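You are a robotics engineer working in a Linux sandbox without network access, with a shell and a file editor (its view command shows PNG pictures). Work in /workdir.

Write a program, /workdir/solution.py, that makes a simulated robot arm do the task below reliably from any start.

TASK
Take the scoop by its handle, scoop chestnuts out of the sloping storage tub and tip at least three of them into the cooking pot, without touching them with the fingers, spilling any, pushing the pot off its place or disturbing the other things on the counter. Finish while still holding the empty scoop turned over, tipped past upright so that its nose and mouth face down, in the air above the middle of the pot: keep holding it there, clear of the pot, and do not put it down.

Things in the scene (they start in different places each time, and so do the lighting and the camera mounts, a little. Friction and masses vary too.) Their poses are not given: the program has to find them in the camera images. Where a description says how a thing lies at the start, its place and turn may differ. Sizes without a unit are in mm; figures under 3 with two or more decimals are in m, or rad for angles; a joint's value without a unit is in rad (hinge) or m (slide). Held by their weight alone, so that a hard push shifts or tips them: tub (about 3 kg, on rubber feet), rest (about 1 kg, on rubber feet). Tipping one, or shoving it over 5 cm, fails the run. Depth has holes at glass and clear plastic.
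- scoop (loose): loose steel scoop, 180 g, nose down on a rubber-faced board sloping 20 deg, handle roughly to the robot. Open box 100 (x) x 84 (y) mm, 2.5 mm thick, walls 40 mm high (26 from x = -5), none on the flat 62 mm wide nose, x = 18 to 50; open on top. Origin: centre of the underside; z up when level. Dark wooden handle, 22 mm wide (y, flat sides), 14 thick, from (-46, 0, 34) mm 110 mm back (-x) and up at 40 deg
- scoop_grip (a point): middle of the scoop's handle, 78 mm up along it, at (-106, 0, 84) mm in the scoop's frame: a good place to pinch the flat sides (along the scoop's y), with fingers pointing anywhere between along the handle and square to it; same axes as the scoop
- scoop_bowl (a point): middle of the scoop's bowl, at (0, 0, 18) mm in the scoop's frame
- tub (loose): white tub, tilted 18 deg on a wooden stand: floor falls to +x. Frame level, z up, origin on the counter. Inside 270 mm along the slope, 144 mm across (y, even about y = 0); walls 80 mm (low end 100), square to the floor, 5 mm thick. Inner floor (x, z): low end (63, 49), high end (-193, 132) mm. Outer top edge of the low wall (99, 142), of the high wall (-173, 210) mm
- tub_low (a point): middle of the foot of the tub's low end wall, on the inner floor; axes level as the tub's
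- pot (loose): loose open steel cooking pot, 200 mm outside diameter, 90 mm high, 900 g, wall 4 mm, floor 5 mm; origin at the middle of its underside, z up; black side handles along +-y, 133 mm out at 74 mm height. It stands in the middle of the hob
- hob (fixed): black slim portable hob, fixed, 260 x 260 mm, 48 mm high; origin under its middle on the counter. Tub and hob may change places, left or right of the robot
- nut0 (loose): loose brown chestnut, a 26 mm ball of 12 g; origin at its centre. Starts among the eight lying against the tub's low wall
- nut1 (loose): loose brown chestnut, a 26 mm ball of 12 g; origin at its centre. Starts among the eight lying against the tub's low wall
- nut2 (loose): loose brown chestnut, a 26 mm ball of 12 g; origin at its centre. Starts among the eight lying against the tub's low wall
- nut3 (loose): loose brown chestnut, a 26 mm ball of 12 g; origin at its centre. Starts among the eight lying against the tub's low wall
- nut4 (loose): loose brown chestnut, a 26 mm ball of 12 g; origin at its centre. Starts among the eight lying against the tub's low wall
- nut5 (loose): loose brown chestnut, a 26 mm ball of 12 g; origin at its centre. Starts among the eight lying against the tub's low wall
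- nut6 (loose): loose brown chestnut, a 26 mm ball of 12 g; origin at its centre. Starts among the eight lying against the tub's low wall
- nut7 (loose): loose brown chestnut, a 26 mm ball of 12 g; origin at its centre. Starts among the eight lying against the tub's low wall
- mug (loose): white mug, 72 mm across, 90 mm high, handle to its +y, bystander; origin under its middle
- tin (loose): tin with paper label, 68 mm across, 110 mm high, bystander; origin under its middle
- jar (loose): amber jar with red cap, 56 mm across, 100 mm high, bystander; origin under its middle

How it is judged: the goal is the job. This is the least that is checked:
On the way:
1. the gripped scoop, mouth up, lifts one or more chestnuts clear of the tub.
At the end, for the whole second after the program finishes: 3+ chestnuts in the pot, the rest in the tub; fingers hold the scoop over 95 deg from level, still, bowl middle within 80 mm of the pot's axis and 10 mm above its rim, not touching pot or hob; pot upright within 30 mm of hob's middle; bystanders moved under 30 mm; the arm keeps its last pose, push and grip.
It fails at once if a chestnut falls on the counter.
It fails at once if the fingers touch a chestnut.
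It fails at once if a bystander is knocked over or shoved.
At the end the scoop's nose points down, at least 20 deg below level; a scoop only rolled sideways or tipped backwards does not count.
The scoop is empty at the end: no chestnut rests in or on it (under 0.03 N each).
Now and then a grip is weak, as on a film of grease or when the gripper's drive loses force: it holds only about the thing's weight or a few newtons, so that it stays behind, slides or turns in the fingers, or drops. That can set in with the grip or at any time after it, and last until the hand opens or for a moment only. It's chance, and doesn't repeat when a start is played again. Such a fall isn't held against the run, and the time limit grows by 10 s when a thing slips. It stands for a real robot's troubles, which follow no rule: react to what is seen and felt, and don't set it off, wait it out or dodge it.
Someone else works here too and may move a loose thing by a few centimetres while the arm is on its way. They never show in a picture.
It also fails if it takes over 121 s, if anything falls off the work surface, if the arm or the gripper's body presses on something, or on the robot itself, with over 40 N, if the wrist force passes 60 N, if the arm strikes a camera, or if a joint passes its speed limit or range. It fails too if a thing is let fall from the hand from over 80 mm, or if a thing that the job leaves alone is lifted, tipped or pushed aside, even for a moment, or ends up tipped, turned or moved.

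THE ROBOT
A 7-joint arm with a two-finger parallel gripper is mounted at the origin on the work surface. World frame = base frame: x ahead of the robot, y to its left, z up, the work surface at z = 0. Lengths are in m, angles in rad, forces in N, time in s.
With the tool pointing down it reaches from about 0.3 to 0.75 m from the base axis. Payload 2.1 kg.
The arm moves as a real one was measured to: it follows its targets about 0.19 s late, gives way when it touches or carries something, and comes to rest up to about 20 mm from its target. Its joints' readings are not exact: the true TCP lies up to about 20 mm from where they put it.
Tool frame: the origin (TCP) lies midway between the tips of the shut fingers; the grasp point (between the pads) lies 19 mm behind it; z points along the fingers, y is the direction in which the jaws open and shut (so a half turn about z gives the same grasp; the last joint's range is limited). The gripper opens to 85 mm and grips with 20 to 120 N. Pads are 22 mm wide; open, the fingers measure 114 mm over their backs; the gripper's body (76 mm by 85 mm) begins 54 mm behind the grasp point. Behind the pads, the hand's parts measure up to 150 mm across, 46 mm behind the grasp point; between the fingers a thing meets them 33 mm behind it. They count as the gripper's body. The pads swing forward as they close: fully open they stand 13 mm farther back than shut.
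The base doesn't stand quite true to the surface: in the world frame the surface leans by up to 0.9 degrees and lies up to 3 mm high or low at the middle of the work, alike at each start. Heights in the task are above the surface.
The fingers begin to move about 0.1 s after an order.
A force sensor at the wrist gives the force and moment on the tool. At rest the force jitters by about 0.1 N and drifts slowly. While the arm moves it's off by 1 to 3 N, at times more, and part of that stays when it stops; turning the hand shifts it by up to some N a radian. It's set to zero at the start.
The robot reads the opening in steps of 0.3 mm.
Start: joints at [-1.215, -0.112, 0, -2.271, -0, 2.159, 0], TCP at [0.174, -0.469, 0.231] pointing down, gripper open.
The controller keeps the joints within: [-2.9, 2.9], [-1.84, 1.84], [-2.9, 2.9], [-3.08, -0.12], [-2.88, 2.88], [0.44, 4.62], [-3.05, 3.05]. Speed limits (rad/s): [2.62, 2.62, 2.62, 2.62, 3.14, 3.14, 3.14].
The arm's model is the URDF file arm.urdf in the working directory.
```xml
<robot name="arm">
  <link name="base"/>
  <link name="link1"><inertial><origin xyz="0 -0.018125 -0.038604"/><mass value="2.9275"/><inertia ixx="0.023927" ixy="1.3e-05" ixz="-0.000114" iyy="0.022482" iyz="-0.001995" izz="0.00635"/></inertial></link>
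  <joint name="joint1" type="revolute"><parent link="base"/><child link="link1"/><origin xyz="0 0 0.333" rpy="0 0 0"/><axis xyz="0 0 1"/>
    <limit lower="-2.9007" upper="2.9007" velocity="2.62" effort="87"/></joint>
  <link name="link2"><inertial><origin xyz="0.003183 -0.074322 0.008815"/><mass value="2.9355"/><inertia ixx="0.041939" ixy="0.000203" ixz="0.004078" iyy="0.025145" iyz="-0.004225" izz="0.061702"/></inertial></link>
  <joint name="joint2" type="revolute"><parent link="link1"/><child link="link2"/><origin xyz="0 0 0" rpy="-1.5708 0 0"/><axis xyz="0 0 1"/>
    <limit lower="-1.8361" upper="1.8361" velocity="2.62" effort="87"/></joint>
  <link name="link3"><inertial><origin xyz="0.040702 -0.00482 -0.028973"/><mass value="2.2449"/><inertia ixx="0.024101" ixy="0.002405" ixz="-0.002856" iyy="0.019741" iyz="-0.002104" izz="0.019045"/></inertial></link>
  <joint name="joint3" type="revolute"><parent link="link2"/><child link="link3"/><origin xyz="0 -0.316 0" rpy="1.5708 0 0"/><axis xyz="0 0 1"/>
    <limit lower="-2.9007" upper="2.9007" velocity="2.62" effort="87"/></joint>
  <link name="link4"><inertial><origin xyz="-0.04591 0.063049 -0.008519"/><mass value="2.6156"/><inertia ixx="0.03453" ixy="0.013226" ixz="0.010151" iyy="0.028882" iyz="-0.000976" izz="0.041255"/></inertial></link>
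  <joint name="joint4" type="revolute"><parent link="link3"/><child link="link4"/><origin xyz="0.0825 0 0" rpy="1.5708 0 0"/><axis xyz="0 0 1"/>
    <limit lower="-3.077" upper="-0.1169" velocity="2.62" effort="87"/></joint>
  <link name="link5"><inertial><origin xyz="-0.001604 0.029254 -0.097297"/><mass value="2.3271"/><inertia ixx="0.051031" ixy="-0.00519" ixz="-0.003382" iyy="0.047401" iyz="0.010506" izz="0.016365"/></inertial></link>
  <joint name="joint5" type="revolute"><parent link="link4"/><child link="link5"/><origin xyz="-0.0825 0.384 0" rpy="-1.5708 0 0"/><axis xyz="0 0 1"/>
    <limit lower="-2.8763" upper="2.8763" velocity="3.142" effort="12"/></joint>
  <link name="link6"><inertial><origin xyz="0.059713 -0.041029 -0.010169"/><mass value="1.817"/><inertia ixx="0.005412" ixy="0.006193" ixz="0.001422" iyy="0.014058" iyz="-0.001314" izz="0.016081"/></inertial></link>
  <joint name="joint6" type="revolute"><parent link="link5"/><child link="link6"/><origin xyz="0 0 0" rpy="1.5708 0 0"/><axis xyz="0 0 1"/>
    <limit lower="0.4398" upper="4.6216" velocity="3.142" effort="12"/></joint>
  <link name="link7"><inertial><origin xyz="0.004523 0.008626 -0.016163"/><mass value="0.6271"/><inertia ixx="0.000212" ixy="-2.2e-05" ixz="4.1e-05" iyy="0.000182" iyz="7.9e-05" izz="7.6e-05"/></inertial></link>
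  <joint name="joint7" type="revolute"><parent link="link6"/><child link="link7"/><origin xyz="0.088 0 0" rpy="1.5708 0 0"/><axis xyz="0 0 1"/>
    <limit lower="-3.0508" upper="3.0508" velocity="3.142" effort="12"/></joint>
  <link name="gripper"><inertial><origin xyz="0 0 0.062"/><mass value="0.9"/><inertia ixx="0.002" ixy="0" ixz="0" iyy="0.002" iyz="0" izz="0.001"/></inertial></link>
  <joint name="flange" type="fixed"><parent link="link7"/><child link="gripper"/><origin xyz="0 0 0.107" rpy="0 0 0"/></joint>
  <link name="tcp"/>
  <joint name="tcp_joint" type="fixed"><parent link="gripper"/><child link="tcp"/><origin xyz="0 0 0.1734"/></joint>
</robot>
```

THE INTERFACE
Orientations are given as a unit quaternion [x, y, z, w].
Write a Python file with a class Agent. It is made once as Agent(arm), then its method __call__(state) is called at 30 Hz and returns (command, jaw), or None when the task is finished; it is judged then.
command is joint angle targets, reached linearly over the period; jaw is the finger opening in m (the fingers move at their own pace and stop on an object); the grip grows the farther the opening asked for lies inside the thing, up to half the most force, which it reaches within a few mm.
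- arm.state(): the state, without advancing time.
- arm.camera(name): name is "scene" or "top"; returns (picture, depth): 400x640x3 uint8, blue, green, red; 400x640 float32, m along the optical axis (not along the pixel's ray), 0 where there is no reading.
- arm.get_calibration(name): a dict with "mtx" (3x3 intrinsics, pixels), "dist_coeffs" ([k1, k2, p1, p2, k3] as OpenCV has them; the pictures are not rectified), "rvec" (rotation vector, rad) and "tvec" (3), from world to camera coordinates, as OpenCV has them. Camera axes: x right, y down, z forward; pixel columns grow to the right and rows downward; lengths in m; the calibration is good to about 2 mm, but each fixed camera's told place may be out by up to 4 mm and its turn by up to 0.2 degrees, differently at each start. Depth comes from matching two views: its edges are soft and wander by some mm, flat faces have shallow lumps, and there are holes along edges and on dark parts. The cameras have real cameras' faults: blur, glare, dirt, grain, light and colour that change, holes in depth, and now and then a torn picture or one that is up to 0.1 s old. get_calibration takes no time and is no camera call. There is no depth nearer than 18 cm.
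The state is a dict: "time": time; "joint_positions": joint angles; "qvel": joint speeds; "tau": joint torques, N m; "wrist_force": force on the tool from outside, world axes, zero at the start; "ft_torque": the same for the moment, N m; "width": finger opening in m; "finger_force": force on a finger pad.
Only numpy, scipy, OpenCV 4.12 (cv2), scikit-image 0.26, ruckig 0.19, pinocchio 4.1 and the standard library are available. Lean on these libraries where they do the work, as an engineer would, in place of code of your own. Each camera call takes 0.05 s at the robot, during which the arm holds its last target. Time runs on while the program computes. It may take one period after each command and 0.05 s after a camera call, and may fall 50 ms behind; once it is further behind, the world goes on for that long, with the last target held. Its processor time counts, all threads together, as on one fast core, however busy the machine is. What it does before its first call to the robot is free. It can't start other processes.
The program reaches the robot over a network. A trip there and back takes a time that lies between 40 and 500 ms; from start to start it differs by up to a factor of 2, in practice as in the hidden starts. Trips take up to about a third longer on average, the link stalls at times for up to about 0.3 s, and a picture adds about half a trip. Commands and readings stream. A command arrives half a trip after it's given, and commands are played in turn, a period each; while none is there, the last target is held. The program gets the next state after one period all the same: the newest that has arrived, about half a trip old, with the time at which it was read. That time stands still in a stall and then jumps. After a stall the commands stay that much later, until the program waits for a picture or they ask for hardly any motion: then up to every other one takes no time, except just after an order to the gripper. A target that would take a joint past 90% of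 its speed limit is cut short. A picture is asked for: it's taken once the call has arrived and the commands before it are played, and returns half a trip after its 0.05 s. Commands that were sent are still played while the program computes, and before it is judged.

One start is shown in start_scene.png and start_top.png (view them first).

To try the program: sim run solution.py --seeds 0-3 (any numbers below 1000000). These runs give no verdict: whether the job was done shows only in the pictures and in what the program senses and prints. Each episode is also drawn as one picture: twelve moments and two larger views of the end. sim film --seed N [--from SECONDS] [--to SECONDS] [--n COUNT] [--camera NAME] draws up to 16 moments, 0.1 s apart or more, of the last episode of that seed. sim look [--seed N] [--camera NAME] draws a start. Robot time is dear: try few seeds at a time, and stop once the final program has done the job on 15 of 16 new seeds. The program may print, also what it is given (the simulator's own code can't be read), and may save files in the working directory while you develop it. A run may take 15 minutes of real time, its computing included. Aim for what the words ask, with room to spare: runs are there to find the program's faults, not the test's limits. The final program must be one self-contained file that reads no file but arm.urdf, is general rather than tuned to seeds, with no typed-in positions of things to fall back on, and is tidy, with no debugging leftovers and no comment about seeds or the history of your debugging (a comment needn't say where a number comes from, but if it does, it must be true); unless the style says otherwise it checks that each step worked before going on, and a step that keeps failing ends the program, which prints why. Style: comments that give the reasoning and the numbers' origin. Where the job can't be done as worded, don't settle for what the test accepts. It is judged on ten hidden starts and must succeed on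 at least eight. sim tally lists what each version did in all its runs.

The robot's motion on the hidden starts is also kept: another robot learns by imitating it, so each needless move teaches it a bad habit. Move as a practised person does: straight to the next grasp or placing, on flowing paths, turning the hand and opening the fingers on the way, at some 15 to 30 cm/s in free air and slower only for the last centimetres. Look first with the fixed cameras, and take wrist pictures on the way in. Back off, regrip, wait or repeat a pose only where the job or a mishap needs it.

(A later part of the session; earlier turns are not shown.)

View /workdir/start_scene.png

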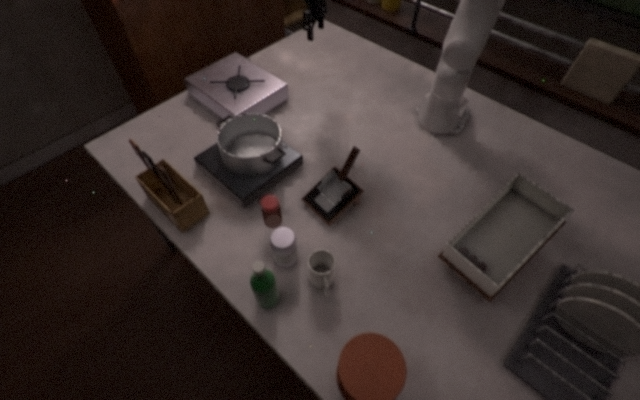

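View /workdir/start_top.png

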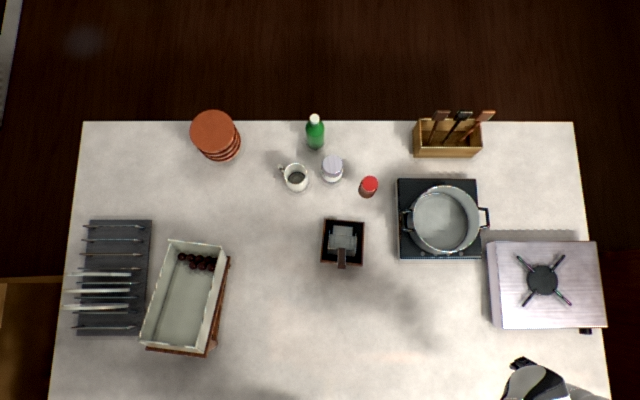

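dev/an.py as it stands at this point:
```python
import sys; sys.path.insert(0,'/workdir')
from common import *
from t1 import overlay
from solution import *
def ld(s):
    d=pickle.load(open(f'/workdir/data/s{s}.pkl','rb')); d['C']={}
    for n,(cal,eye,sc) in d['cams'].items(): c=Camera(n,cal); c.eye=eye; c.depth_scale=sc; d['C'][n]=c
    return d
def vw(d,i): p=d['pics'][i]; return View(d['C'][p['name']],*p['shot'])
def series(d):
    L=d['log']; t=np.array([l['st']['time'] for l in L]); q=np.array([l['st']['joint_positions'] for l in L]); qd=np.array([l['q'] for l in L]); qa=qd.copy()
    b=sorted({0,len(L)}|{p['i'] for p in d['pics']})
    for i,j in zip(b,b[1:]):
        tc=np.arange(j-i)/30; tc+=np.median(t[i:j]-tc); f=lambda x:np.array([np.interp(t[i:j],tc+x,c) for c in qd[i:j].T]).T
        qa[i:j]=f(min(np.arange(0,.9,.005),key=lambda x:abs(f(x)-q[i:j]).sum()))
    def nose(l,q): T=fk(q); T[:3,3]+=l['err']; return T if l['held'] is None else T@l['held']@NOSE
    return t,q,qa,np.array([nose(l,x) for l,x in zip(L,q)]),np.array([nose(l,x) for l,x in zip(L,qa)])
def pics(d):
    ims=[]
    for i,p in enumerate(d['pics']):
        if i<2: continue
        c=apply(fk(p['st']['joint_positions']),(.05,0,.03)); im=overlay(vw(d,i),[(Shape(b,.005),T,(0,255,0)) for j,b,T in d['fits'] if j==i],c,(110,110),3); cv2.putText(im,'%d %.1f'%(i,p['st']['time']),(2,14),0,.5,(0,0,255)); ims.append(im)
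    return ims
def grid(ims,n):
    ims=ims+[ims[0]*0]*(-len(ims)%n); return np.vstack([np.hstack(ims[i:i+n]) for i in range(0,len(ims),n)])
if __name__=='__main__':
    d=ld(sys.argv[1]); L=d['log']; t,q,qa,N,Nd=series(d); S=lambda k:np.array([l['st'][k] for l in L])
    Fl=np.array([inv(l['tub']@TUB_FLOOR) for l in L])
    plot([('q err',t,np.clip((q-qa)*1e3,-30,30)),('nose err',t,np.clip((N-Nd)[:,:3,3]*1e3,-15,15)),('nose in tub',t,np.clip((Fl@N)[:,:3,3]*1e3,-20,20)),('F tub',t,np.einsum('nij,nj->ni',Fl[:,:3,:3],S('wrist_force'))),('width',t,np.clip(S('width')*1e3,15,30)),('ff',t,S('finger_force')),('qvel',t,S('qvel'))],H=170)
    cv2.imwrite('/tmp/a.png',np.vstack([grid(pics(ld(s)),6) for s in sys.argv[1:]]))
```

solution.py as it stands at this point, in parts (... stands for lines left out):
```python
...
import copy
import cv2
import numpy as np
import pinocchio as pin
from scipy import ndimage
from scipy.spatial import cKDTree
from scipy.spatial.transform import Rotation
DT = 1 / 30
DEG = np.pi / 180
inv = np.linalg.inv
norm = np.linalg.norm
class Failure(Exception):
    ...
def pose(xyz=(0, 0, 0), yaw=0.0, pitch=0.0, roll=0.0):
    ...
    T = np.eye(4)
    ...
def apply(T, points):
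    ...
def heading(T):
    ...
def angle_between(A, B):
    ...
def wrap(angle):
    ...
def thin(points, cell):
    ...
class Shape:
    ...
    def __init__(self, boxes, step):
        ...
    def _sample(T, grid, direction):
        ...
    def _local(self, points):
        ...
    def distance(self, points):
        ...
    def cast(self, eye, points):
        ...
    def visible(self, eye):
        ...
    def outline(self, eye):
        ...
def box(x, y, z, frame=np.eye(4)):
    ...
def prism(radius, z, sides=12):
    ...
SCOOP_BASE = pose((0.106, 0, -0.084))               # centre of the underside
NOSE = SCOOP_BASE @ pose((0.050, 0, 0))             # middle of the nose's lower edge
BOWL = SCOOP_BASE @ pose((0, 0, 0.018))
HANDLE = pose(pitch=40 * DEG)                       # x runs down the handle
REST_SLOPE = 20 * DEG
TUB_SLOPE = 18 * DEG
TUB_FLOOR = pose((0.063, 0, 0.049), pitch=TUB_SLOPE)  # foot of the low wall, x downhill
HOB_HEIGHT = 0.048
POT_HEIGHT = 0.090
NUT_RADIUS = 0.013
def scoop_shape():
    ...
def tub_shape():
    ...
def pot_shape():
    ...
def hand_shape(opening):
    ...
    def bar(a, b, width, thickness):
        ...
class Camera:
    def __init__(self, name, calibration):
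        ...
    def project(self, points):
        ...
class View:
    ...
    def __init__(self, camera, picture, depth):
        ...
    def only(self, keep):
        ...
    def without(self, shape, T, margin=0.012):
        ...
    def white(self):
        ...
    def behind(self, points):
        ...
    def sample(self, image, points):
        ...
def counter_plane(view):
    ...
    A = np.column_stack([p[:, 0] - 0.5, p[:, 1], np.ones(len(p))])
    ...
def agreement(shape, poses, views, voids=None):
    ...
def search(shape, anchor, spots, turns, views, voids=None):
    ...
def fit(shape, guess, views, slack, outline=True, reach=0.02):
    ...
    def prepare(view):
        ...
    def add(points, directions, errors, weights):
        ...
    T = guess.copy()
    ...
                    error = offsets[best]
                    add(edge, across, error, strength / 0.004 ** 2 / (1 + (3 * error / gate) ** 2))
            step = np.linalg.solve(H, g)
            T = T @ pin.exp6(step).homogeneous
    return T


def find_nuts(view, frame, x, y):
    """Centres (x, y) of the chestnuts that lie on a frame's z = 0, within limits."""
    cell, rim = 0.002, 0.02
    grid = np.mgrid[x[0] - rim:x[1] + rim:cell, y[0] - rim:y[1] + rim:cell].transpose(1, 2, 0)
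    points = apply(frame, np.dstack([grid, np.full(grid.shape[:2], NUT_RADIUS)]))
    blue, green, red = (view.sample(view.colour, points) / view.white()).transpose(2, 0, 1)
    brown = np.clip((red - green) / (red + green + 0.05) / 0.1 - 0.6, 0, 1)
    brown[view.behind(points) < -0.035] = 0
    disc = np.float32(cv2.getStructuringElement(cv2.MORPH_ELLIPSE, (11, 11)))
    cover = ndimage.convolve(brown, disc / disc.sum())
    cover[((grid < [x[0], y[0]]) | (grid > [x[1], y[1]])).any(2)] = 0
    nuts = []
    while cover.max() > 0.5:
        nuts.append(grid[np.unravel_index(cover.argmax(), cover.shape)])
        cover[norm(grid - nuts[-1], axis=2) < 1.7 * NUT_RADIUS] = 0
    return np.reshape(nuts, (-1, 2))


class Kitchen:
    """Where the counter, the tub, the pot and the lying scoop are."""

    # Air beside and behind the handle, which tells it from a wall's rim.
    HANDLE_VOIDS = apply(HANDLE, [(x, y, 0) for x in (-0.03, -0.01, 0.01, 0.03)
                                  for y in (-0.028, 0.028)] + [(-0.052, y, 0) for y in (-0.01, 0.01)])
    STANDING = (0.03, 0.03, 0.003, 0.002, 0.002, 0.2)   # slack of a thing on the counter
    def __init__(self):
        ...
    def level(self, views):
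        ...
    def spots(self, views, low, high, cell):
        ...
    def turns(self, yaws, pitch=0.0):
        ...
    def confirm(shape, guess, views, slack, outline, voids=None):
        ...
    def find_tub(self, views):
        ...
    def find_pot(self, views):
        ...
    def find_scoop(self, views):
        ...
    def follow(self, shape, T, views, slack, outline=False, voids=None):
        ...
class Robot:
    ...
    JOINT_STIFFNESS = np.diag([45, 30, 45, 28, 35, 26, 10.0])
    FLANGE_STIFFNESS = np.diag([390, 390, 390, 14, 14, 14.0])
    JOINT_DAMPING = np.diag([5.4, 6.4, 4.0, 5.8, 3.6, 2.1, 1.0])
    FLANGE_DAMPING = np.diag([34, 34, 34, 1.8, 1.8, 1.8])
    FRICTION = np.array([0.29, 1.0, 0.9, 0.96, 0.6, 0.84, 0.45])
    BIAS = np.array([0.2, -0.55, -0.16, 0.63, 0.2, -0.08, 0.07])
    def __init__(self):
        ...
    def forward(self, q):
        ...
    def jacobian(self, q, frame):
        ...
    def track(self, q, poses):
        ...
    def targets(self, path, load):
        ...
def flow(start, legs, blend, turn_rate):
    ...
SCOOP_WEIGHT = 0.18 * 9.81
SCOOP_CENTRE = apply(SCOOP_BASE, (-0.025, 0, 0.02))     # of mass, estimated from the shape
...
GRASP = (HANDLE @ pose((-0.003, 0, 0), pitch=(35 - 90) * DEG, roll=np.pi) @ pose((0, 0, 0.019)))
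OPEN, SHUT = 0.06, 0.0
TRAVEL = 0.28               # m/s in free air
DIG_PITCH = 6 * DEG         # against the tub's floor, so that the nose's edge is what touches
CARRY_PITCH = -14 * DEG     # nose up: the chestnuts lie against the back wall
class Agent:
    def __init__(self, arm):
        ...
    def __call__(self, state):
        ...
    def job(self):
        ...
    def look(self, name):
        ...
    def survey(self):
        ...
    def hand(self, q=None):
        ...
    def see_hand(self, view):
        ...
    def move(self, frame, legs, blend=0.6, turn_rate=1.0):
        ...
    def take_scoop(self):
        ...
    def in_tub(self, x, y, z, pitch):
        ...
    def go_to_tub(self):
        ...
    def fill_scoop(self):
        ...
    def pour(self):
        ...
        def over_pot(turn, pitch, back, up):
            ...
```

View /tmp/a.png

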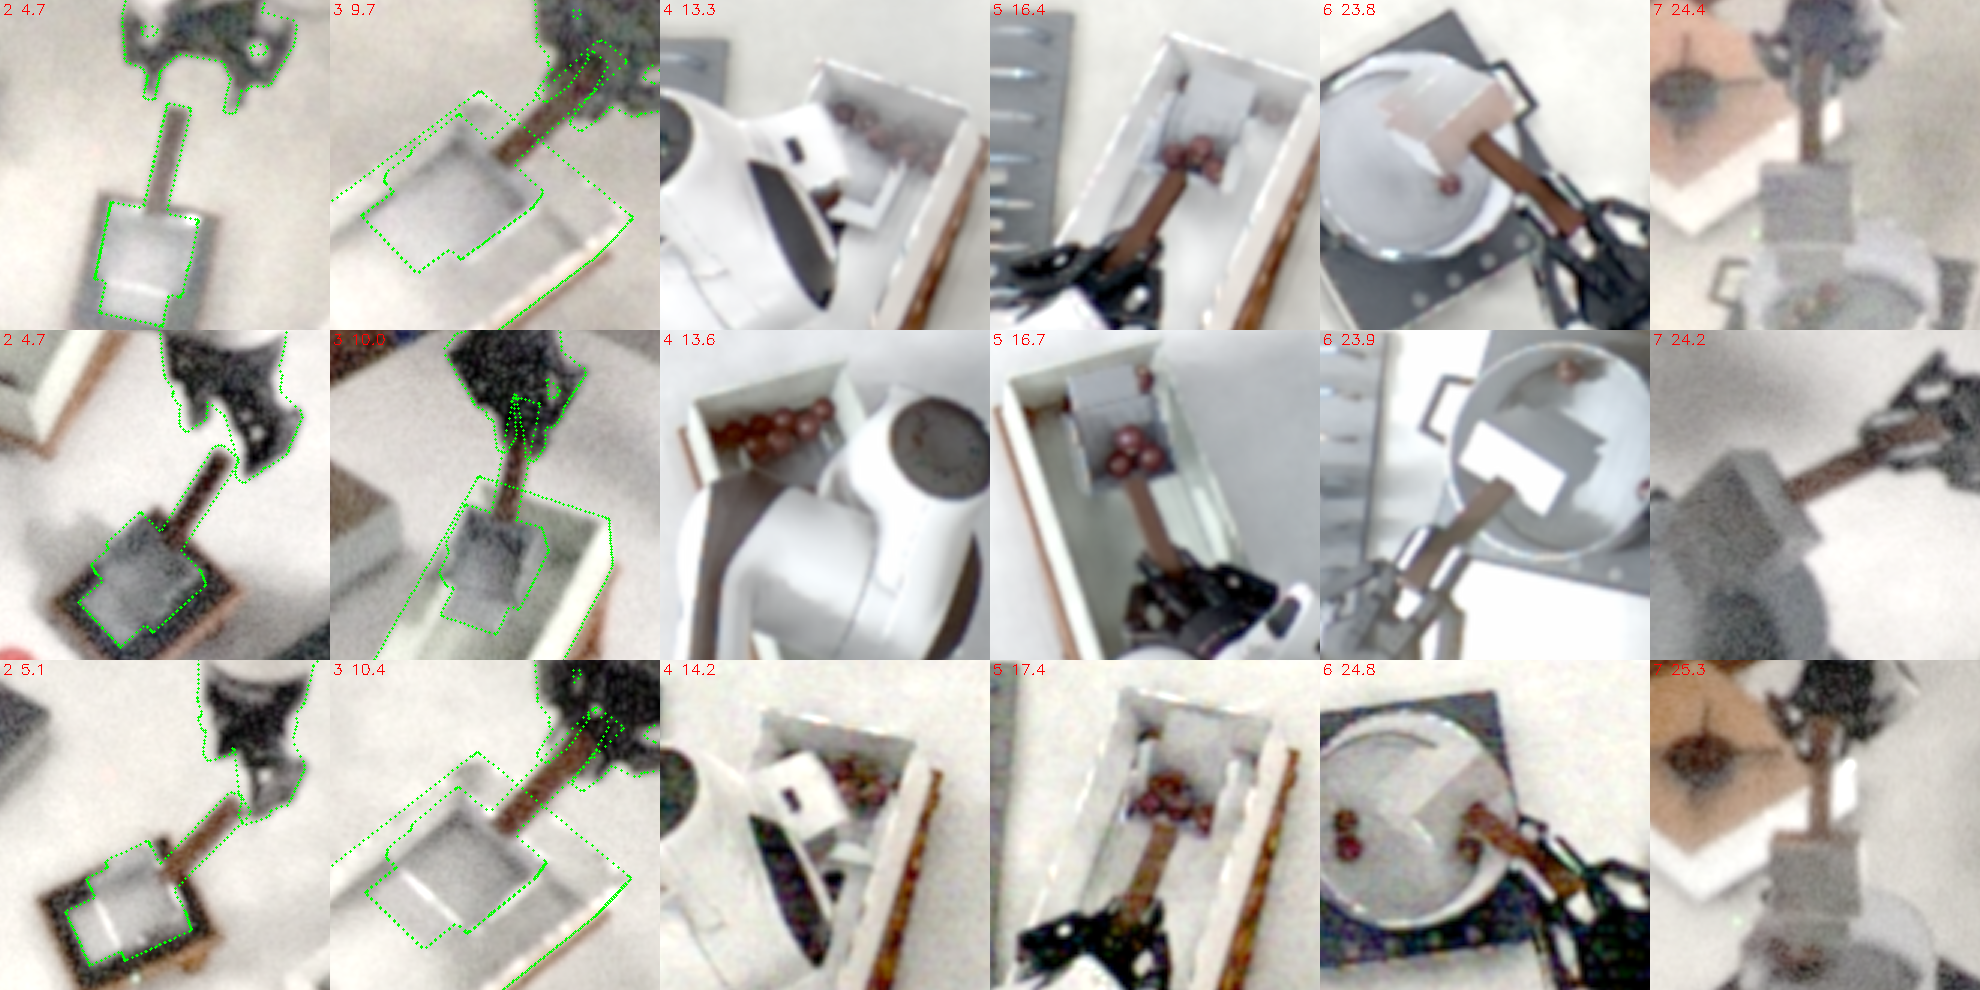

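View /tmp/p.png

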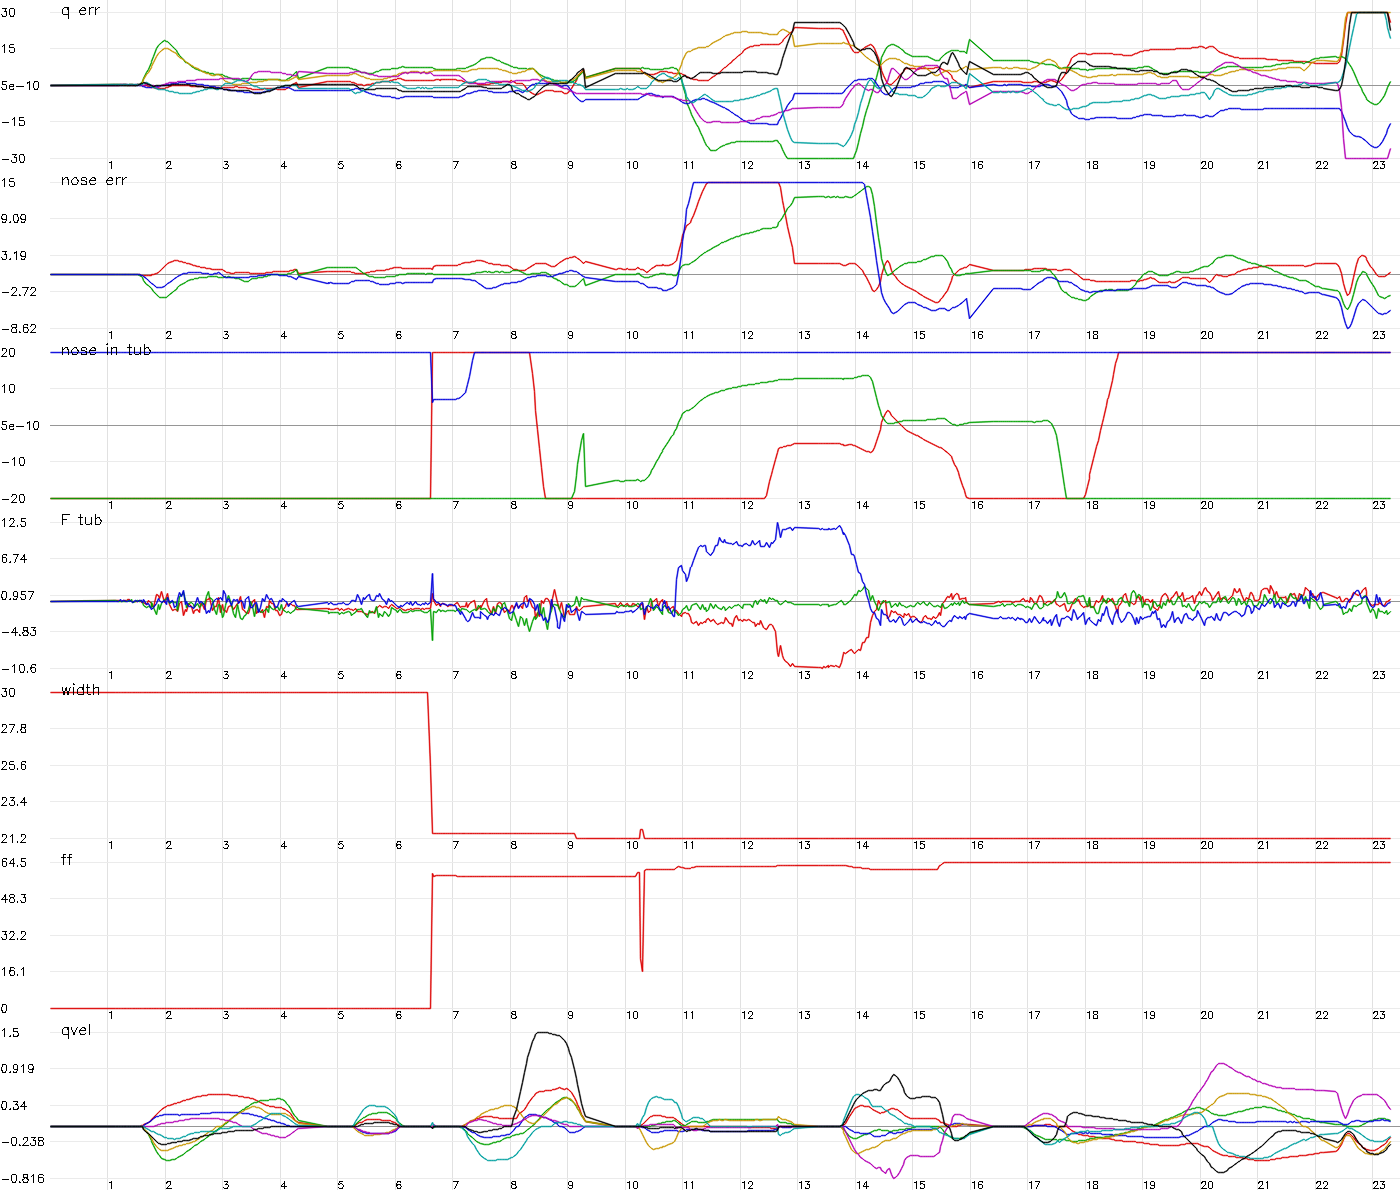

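```bash
cd /workdir; cat > dev/ct.py <<'E'
from an import *
ims=[]
for s in sys.argv[1:]:
    d=ld(s); L=d['log']; t,q,qa,N,Nd=series(d); S=lambda k:np.array([l['st'][k] for l in L]); Fl=np.array([inv(l['tub']@TUB_FLOOR) for l in L])
    n=(Fl@N)[:,:3,3]*1e3; m=np.flatnonzero((abs(n[:,1])<40)&(n[:,2]<100)&(n[:,0]<30))
    if not len(m): continue
    m=slice(m[0]-8,m[-1]+8)
    F=np.einsum('nij,nj->ni',Fl[:,:3,:3],S('wrist_force'))[m]; F-=F[:8].mean(0)
    plot([('nose '+s,t[m],np.clip(n[m],-20,20)),('F',t[m],F),('ff',t[m],S('finger_force')[m])],W=480,H=150); ims.append(cv2.imread('/tmp/p.png'))
cv2.imwrite('/tmp/p.png',grid(ims,4))
E
python dev/ct.py 0 1 2
```

View /tmp/p.png

View /workdir/pics/film_14_1.png

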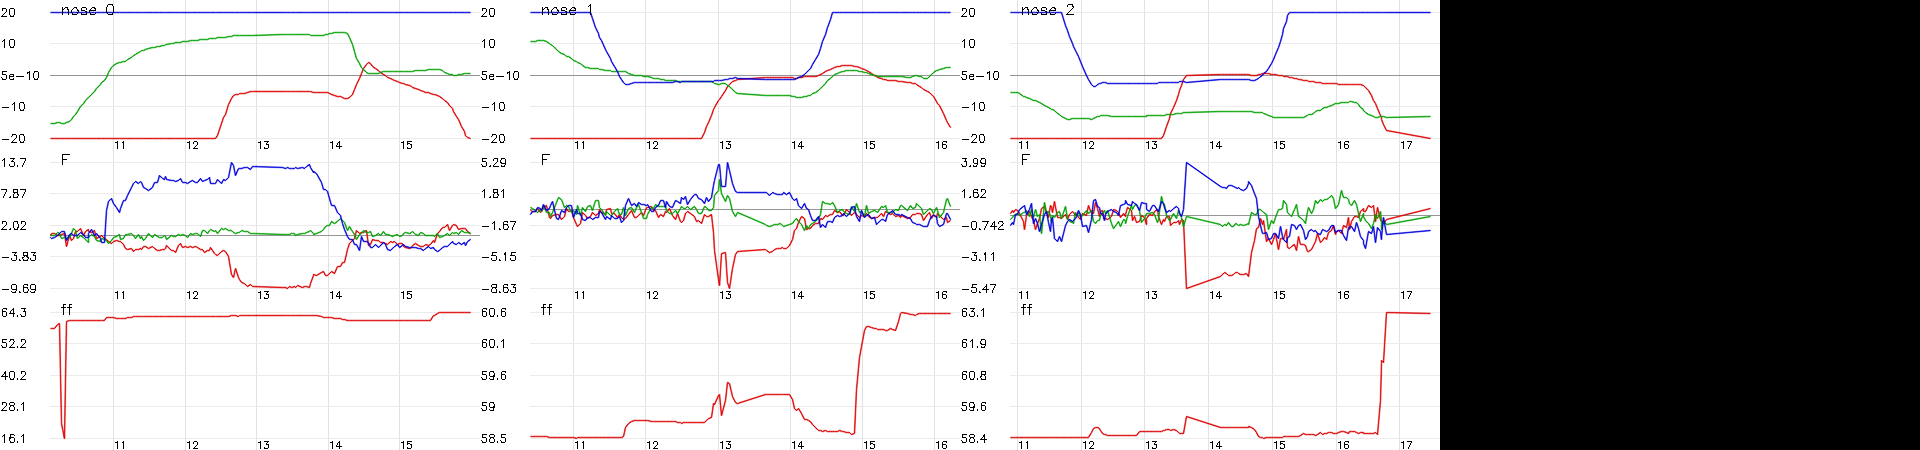

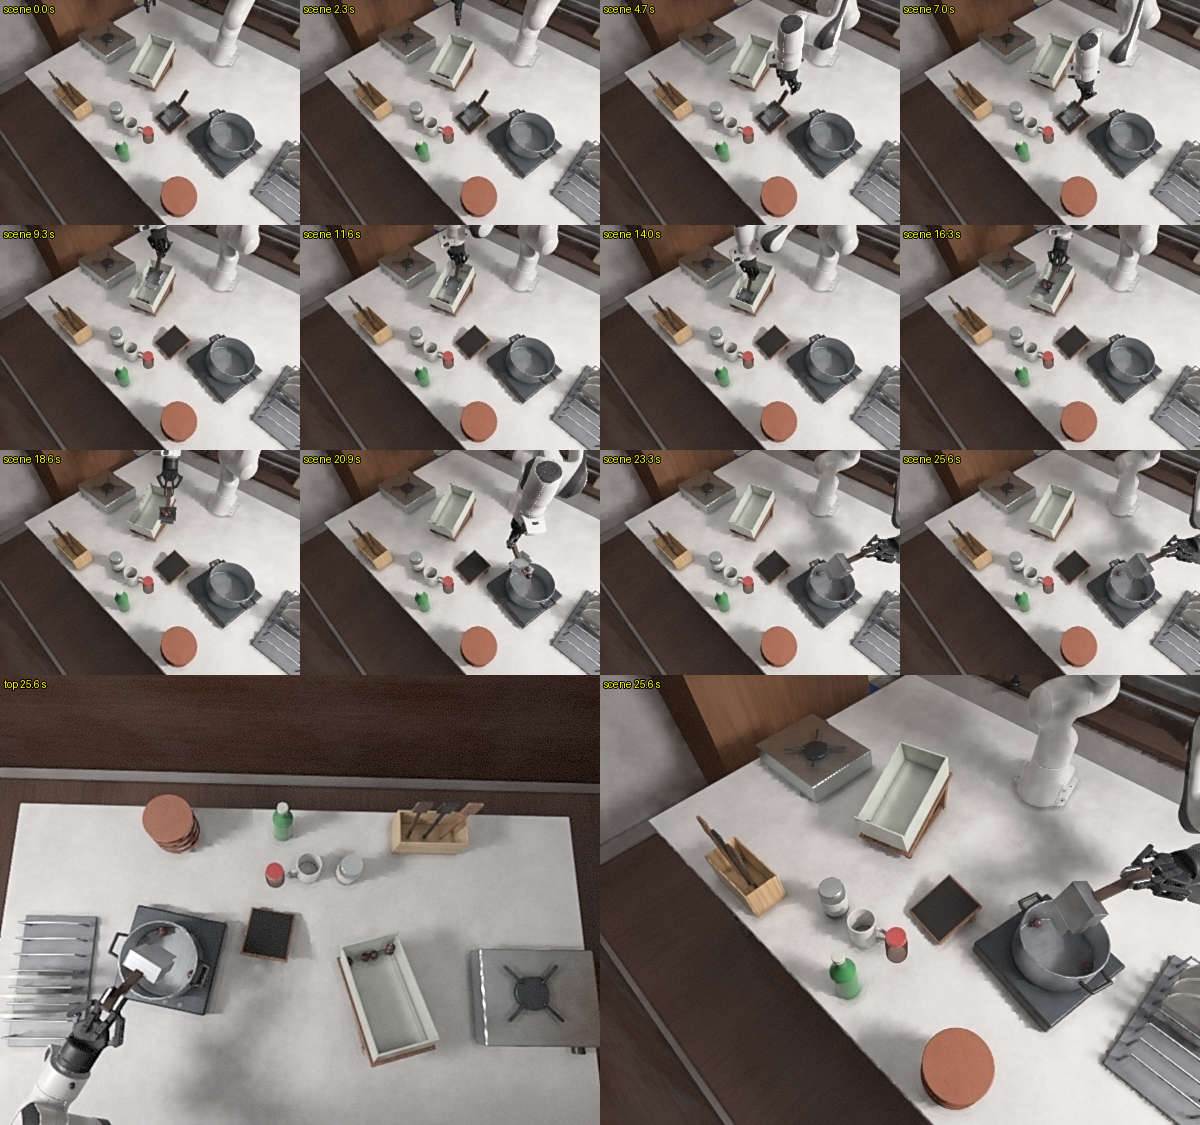

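```bash
cd /workdir; export OMP_NUM_THREADS=1 OPENBLAS_NUM_THREADS=1; python - <<'E'
s=open('dev/p2.py').read()
a=s.index('def find_nuts'); b=s.index('class Kitchen')
s=s[:a]+'''def find_nuts(view, frame, x, y, covers=()):
    """Centres (x, y) of the chestnuts on a frame's plane z = 0, between walls at x and y.

    covers lists the (shape, pose) pairs that may hide part of that floor.
    """
    cell = 0.002
    grid = np.mgrid[x[0]:x[1]:cell, y[0]:y[1]:cell].transpose(1, 2, 0) + cell / 2
    points = apply(frame, np.dstack([grid, np.full(grid.shape[:2], NUT_RADIUS)]))
    shown = ~(view.behind(points) < -0.1)
    for shape, T in covers:
        hit = shape.cast(apply(inv(T), view.camera.eye), apply(inv(T), points.reshape(-1, 3)))
        shown &= hit.reshape(shown.shape) > 1
    if not shown.any():
        return np.zeros((0, 2))

    # Chestnuts are redder and darker than steel or white plastic. Glare thins out
    # both, so the threshold follows the contrast that is there.
    _, green, red = (view.sample(view.colour, points) / view.white()).transpose(2, 0, 1)
    redness = ndimage.gaussian_filter((red - green) / (red + green + 0.1), 1)
    redness -= np.percentile(redness[shown], 30)
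    darkness = np.clip(1 - green / np.percentile(green[shown], 60), 0, 1)
    brown = redness + 0.25 * darkness
    brown = np.clip(4 * brown / max(np.percentile(brown[shown], 92), 0.1) - 2, -1, 1) * shown

    # Lay discs on the brown one by one, and let them all settle after each.
    disc = np.float32(norm(np.mgrid[-6:7, -6:7], axis=0) * cell < NUT_RADIUS)
    mean = lambda image: cv2.filter2D(image, -1, disc / disc.sum(), borderType=cv2.BORDER_CONSTANT)
    possible = mean(redness * shown) > 0.015
    possible &= ((grid > np.add([x[0], y[0]], 0.008)) & (grid < np.add([x[1], y[1]], -0.008))).all(2)
    centres, brown_cells = grid[possible], grid[brown > 0]
    nuts = np.zeros((0, 2))
    while len(centres) and len(nuts) < 8:
        gap = norm(grid[:, :, None] - nuts, axis=3).min(2, initial=1)
        gain = mean(brown * (gap > NUT_RADIUS + cell))[possible]
        if gain.max() < 0.2:
            break
        nuts = np.vstack([nuts, centres[gain.argmax()]])
        for _ in range(6):
            distance, owner = cKDTree(nuts).query(brown_cells)
            for i in np.unique(owner[distance < 1.4 * NUT_RADIUS]):
                nuts[i] = brown_cells[(owner == i) & (distance < 1.4 * NUT_RADIUS)].mean(0)
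    return nuts


'''+s[b:]
open('dev/p2.py','w').write(s)
E
cat dev/p1.py dev/p2.py > solution.py
cat >> dev/an.py <<'E'
def patch(v,F,x,y,nuts):
    g=np.mgrid[x[1]+.01:x[1]-.11:-.0005,.085:-.085:-.0005].transpose(1,2,0)[:240,:340]
    im=v.sample(v.colour,apply(F,np.dstack([g,np.full(g.shape[:2],.013)]))); im=np.clip(im*220/np.percentile(im,95),0,255).astype(np.uint8)
    for n in nuts: cv2.circle(im,(int((.085-n[1])*2000),int((x[1]+.01-n[0])*2000)),26,(0,255,0),1)
    cv2.putText(im,str(len(nuts)),(2,230),0,.7,(255,0,0),2); return im
E
cat > dev/t5.py <<'E'
from an import *
ims=[];k=Kitchen()
for d in load():
    cams=[Camera(n,d[n+'_cal']) for n in('top','scene')]; k.level([View(c,*d[c.name][0]) for c in cams]); V=[View(c,*d[c.name][0]) for c in cams]
    T=k.find_tub(V[:1]); a=(T@TUB_FLOOR,(-.1,.002),(-.074,.074)); ims.append(patch(V[0],*a,find_nuts(V[0],*a,[(k.tub_shape,T)])))
for s in range(3):
    d=ld(s)
    i,F,_,_=d['nuts'][0]; v=vw(d,i); a=(F,(-.1,.002),(-.074,.074)); ims.append(patch(v,*a,find_nuts(v,*a,[(k.tub_shape,F@inv(TUB_FLOOR))])))
    i,F,_,_=d['nuts'][1]; v=vw(d,i); T=F@inv(SCOOP_BASE); T=search(k.scoop_shape,np.zeros(3),T[None,:3,3],[T@pose(pitch=p*DEG) for p in range(-20,40,3)],[v]); T=fit(k.scoop_shape,T,[v],[.004]*3+[.015,.06,.015]); D=SCOOP_BASE@inv(F)@T; print(D[:3,3]*1e3,pin.log3(D[:3,:3])/DEG,agreement(k.scoop_shape,[T],[v]))
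    a=(T@SCOOP_BASE@pose((0,0,.0025)),(-.05,.05),(-.044,.044)); ims.append(patch(v,*a,find_nuts(v,*a,[(k.scoop_shape,T)])))
cv2.imwrite('/tmp/a.png',grid(ims,4))
E
python dev/t5.py
```

View /tmp/a.png

```text
[ 6.82 -0.29 -6.26] [1.46 8.08 1.21] [0.51]
[1.33 0.11 1.73] [ 0.22  0.93 -0.57] [0.68]
[ 5.52 -2.38 -3.26] [ 0.71 -2.21  0.39] [0.63]
```

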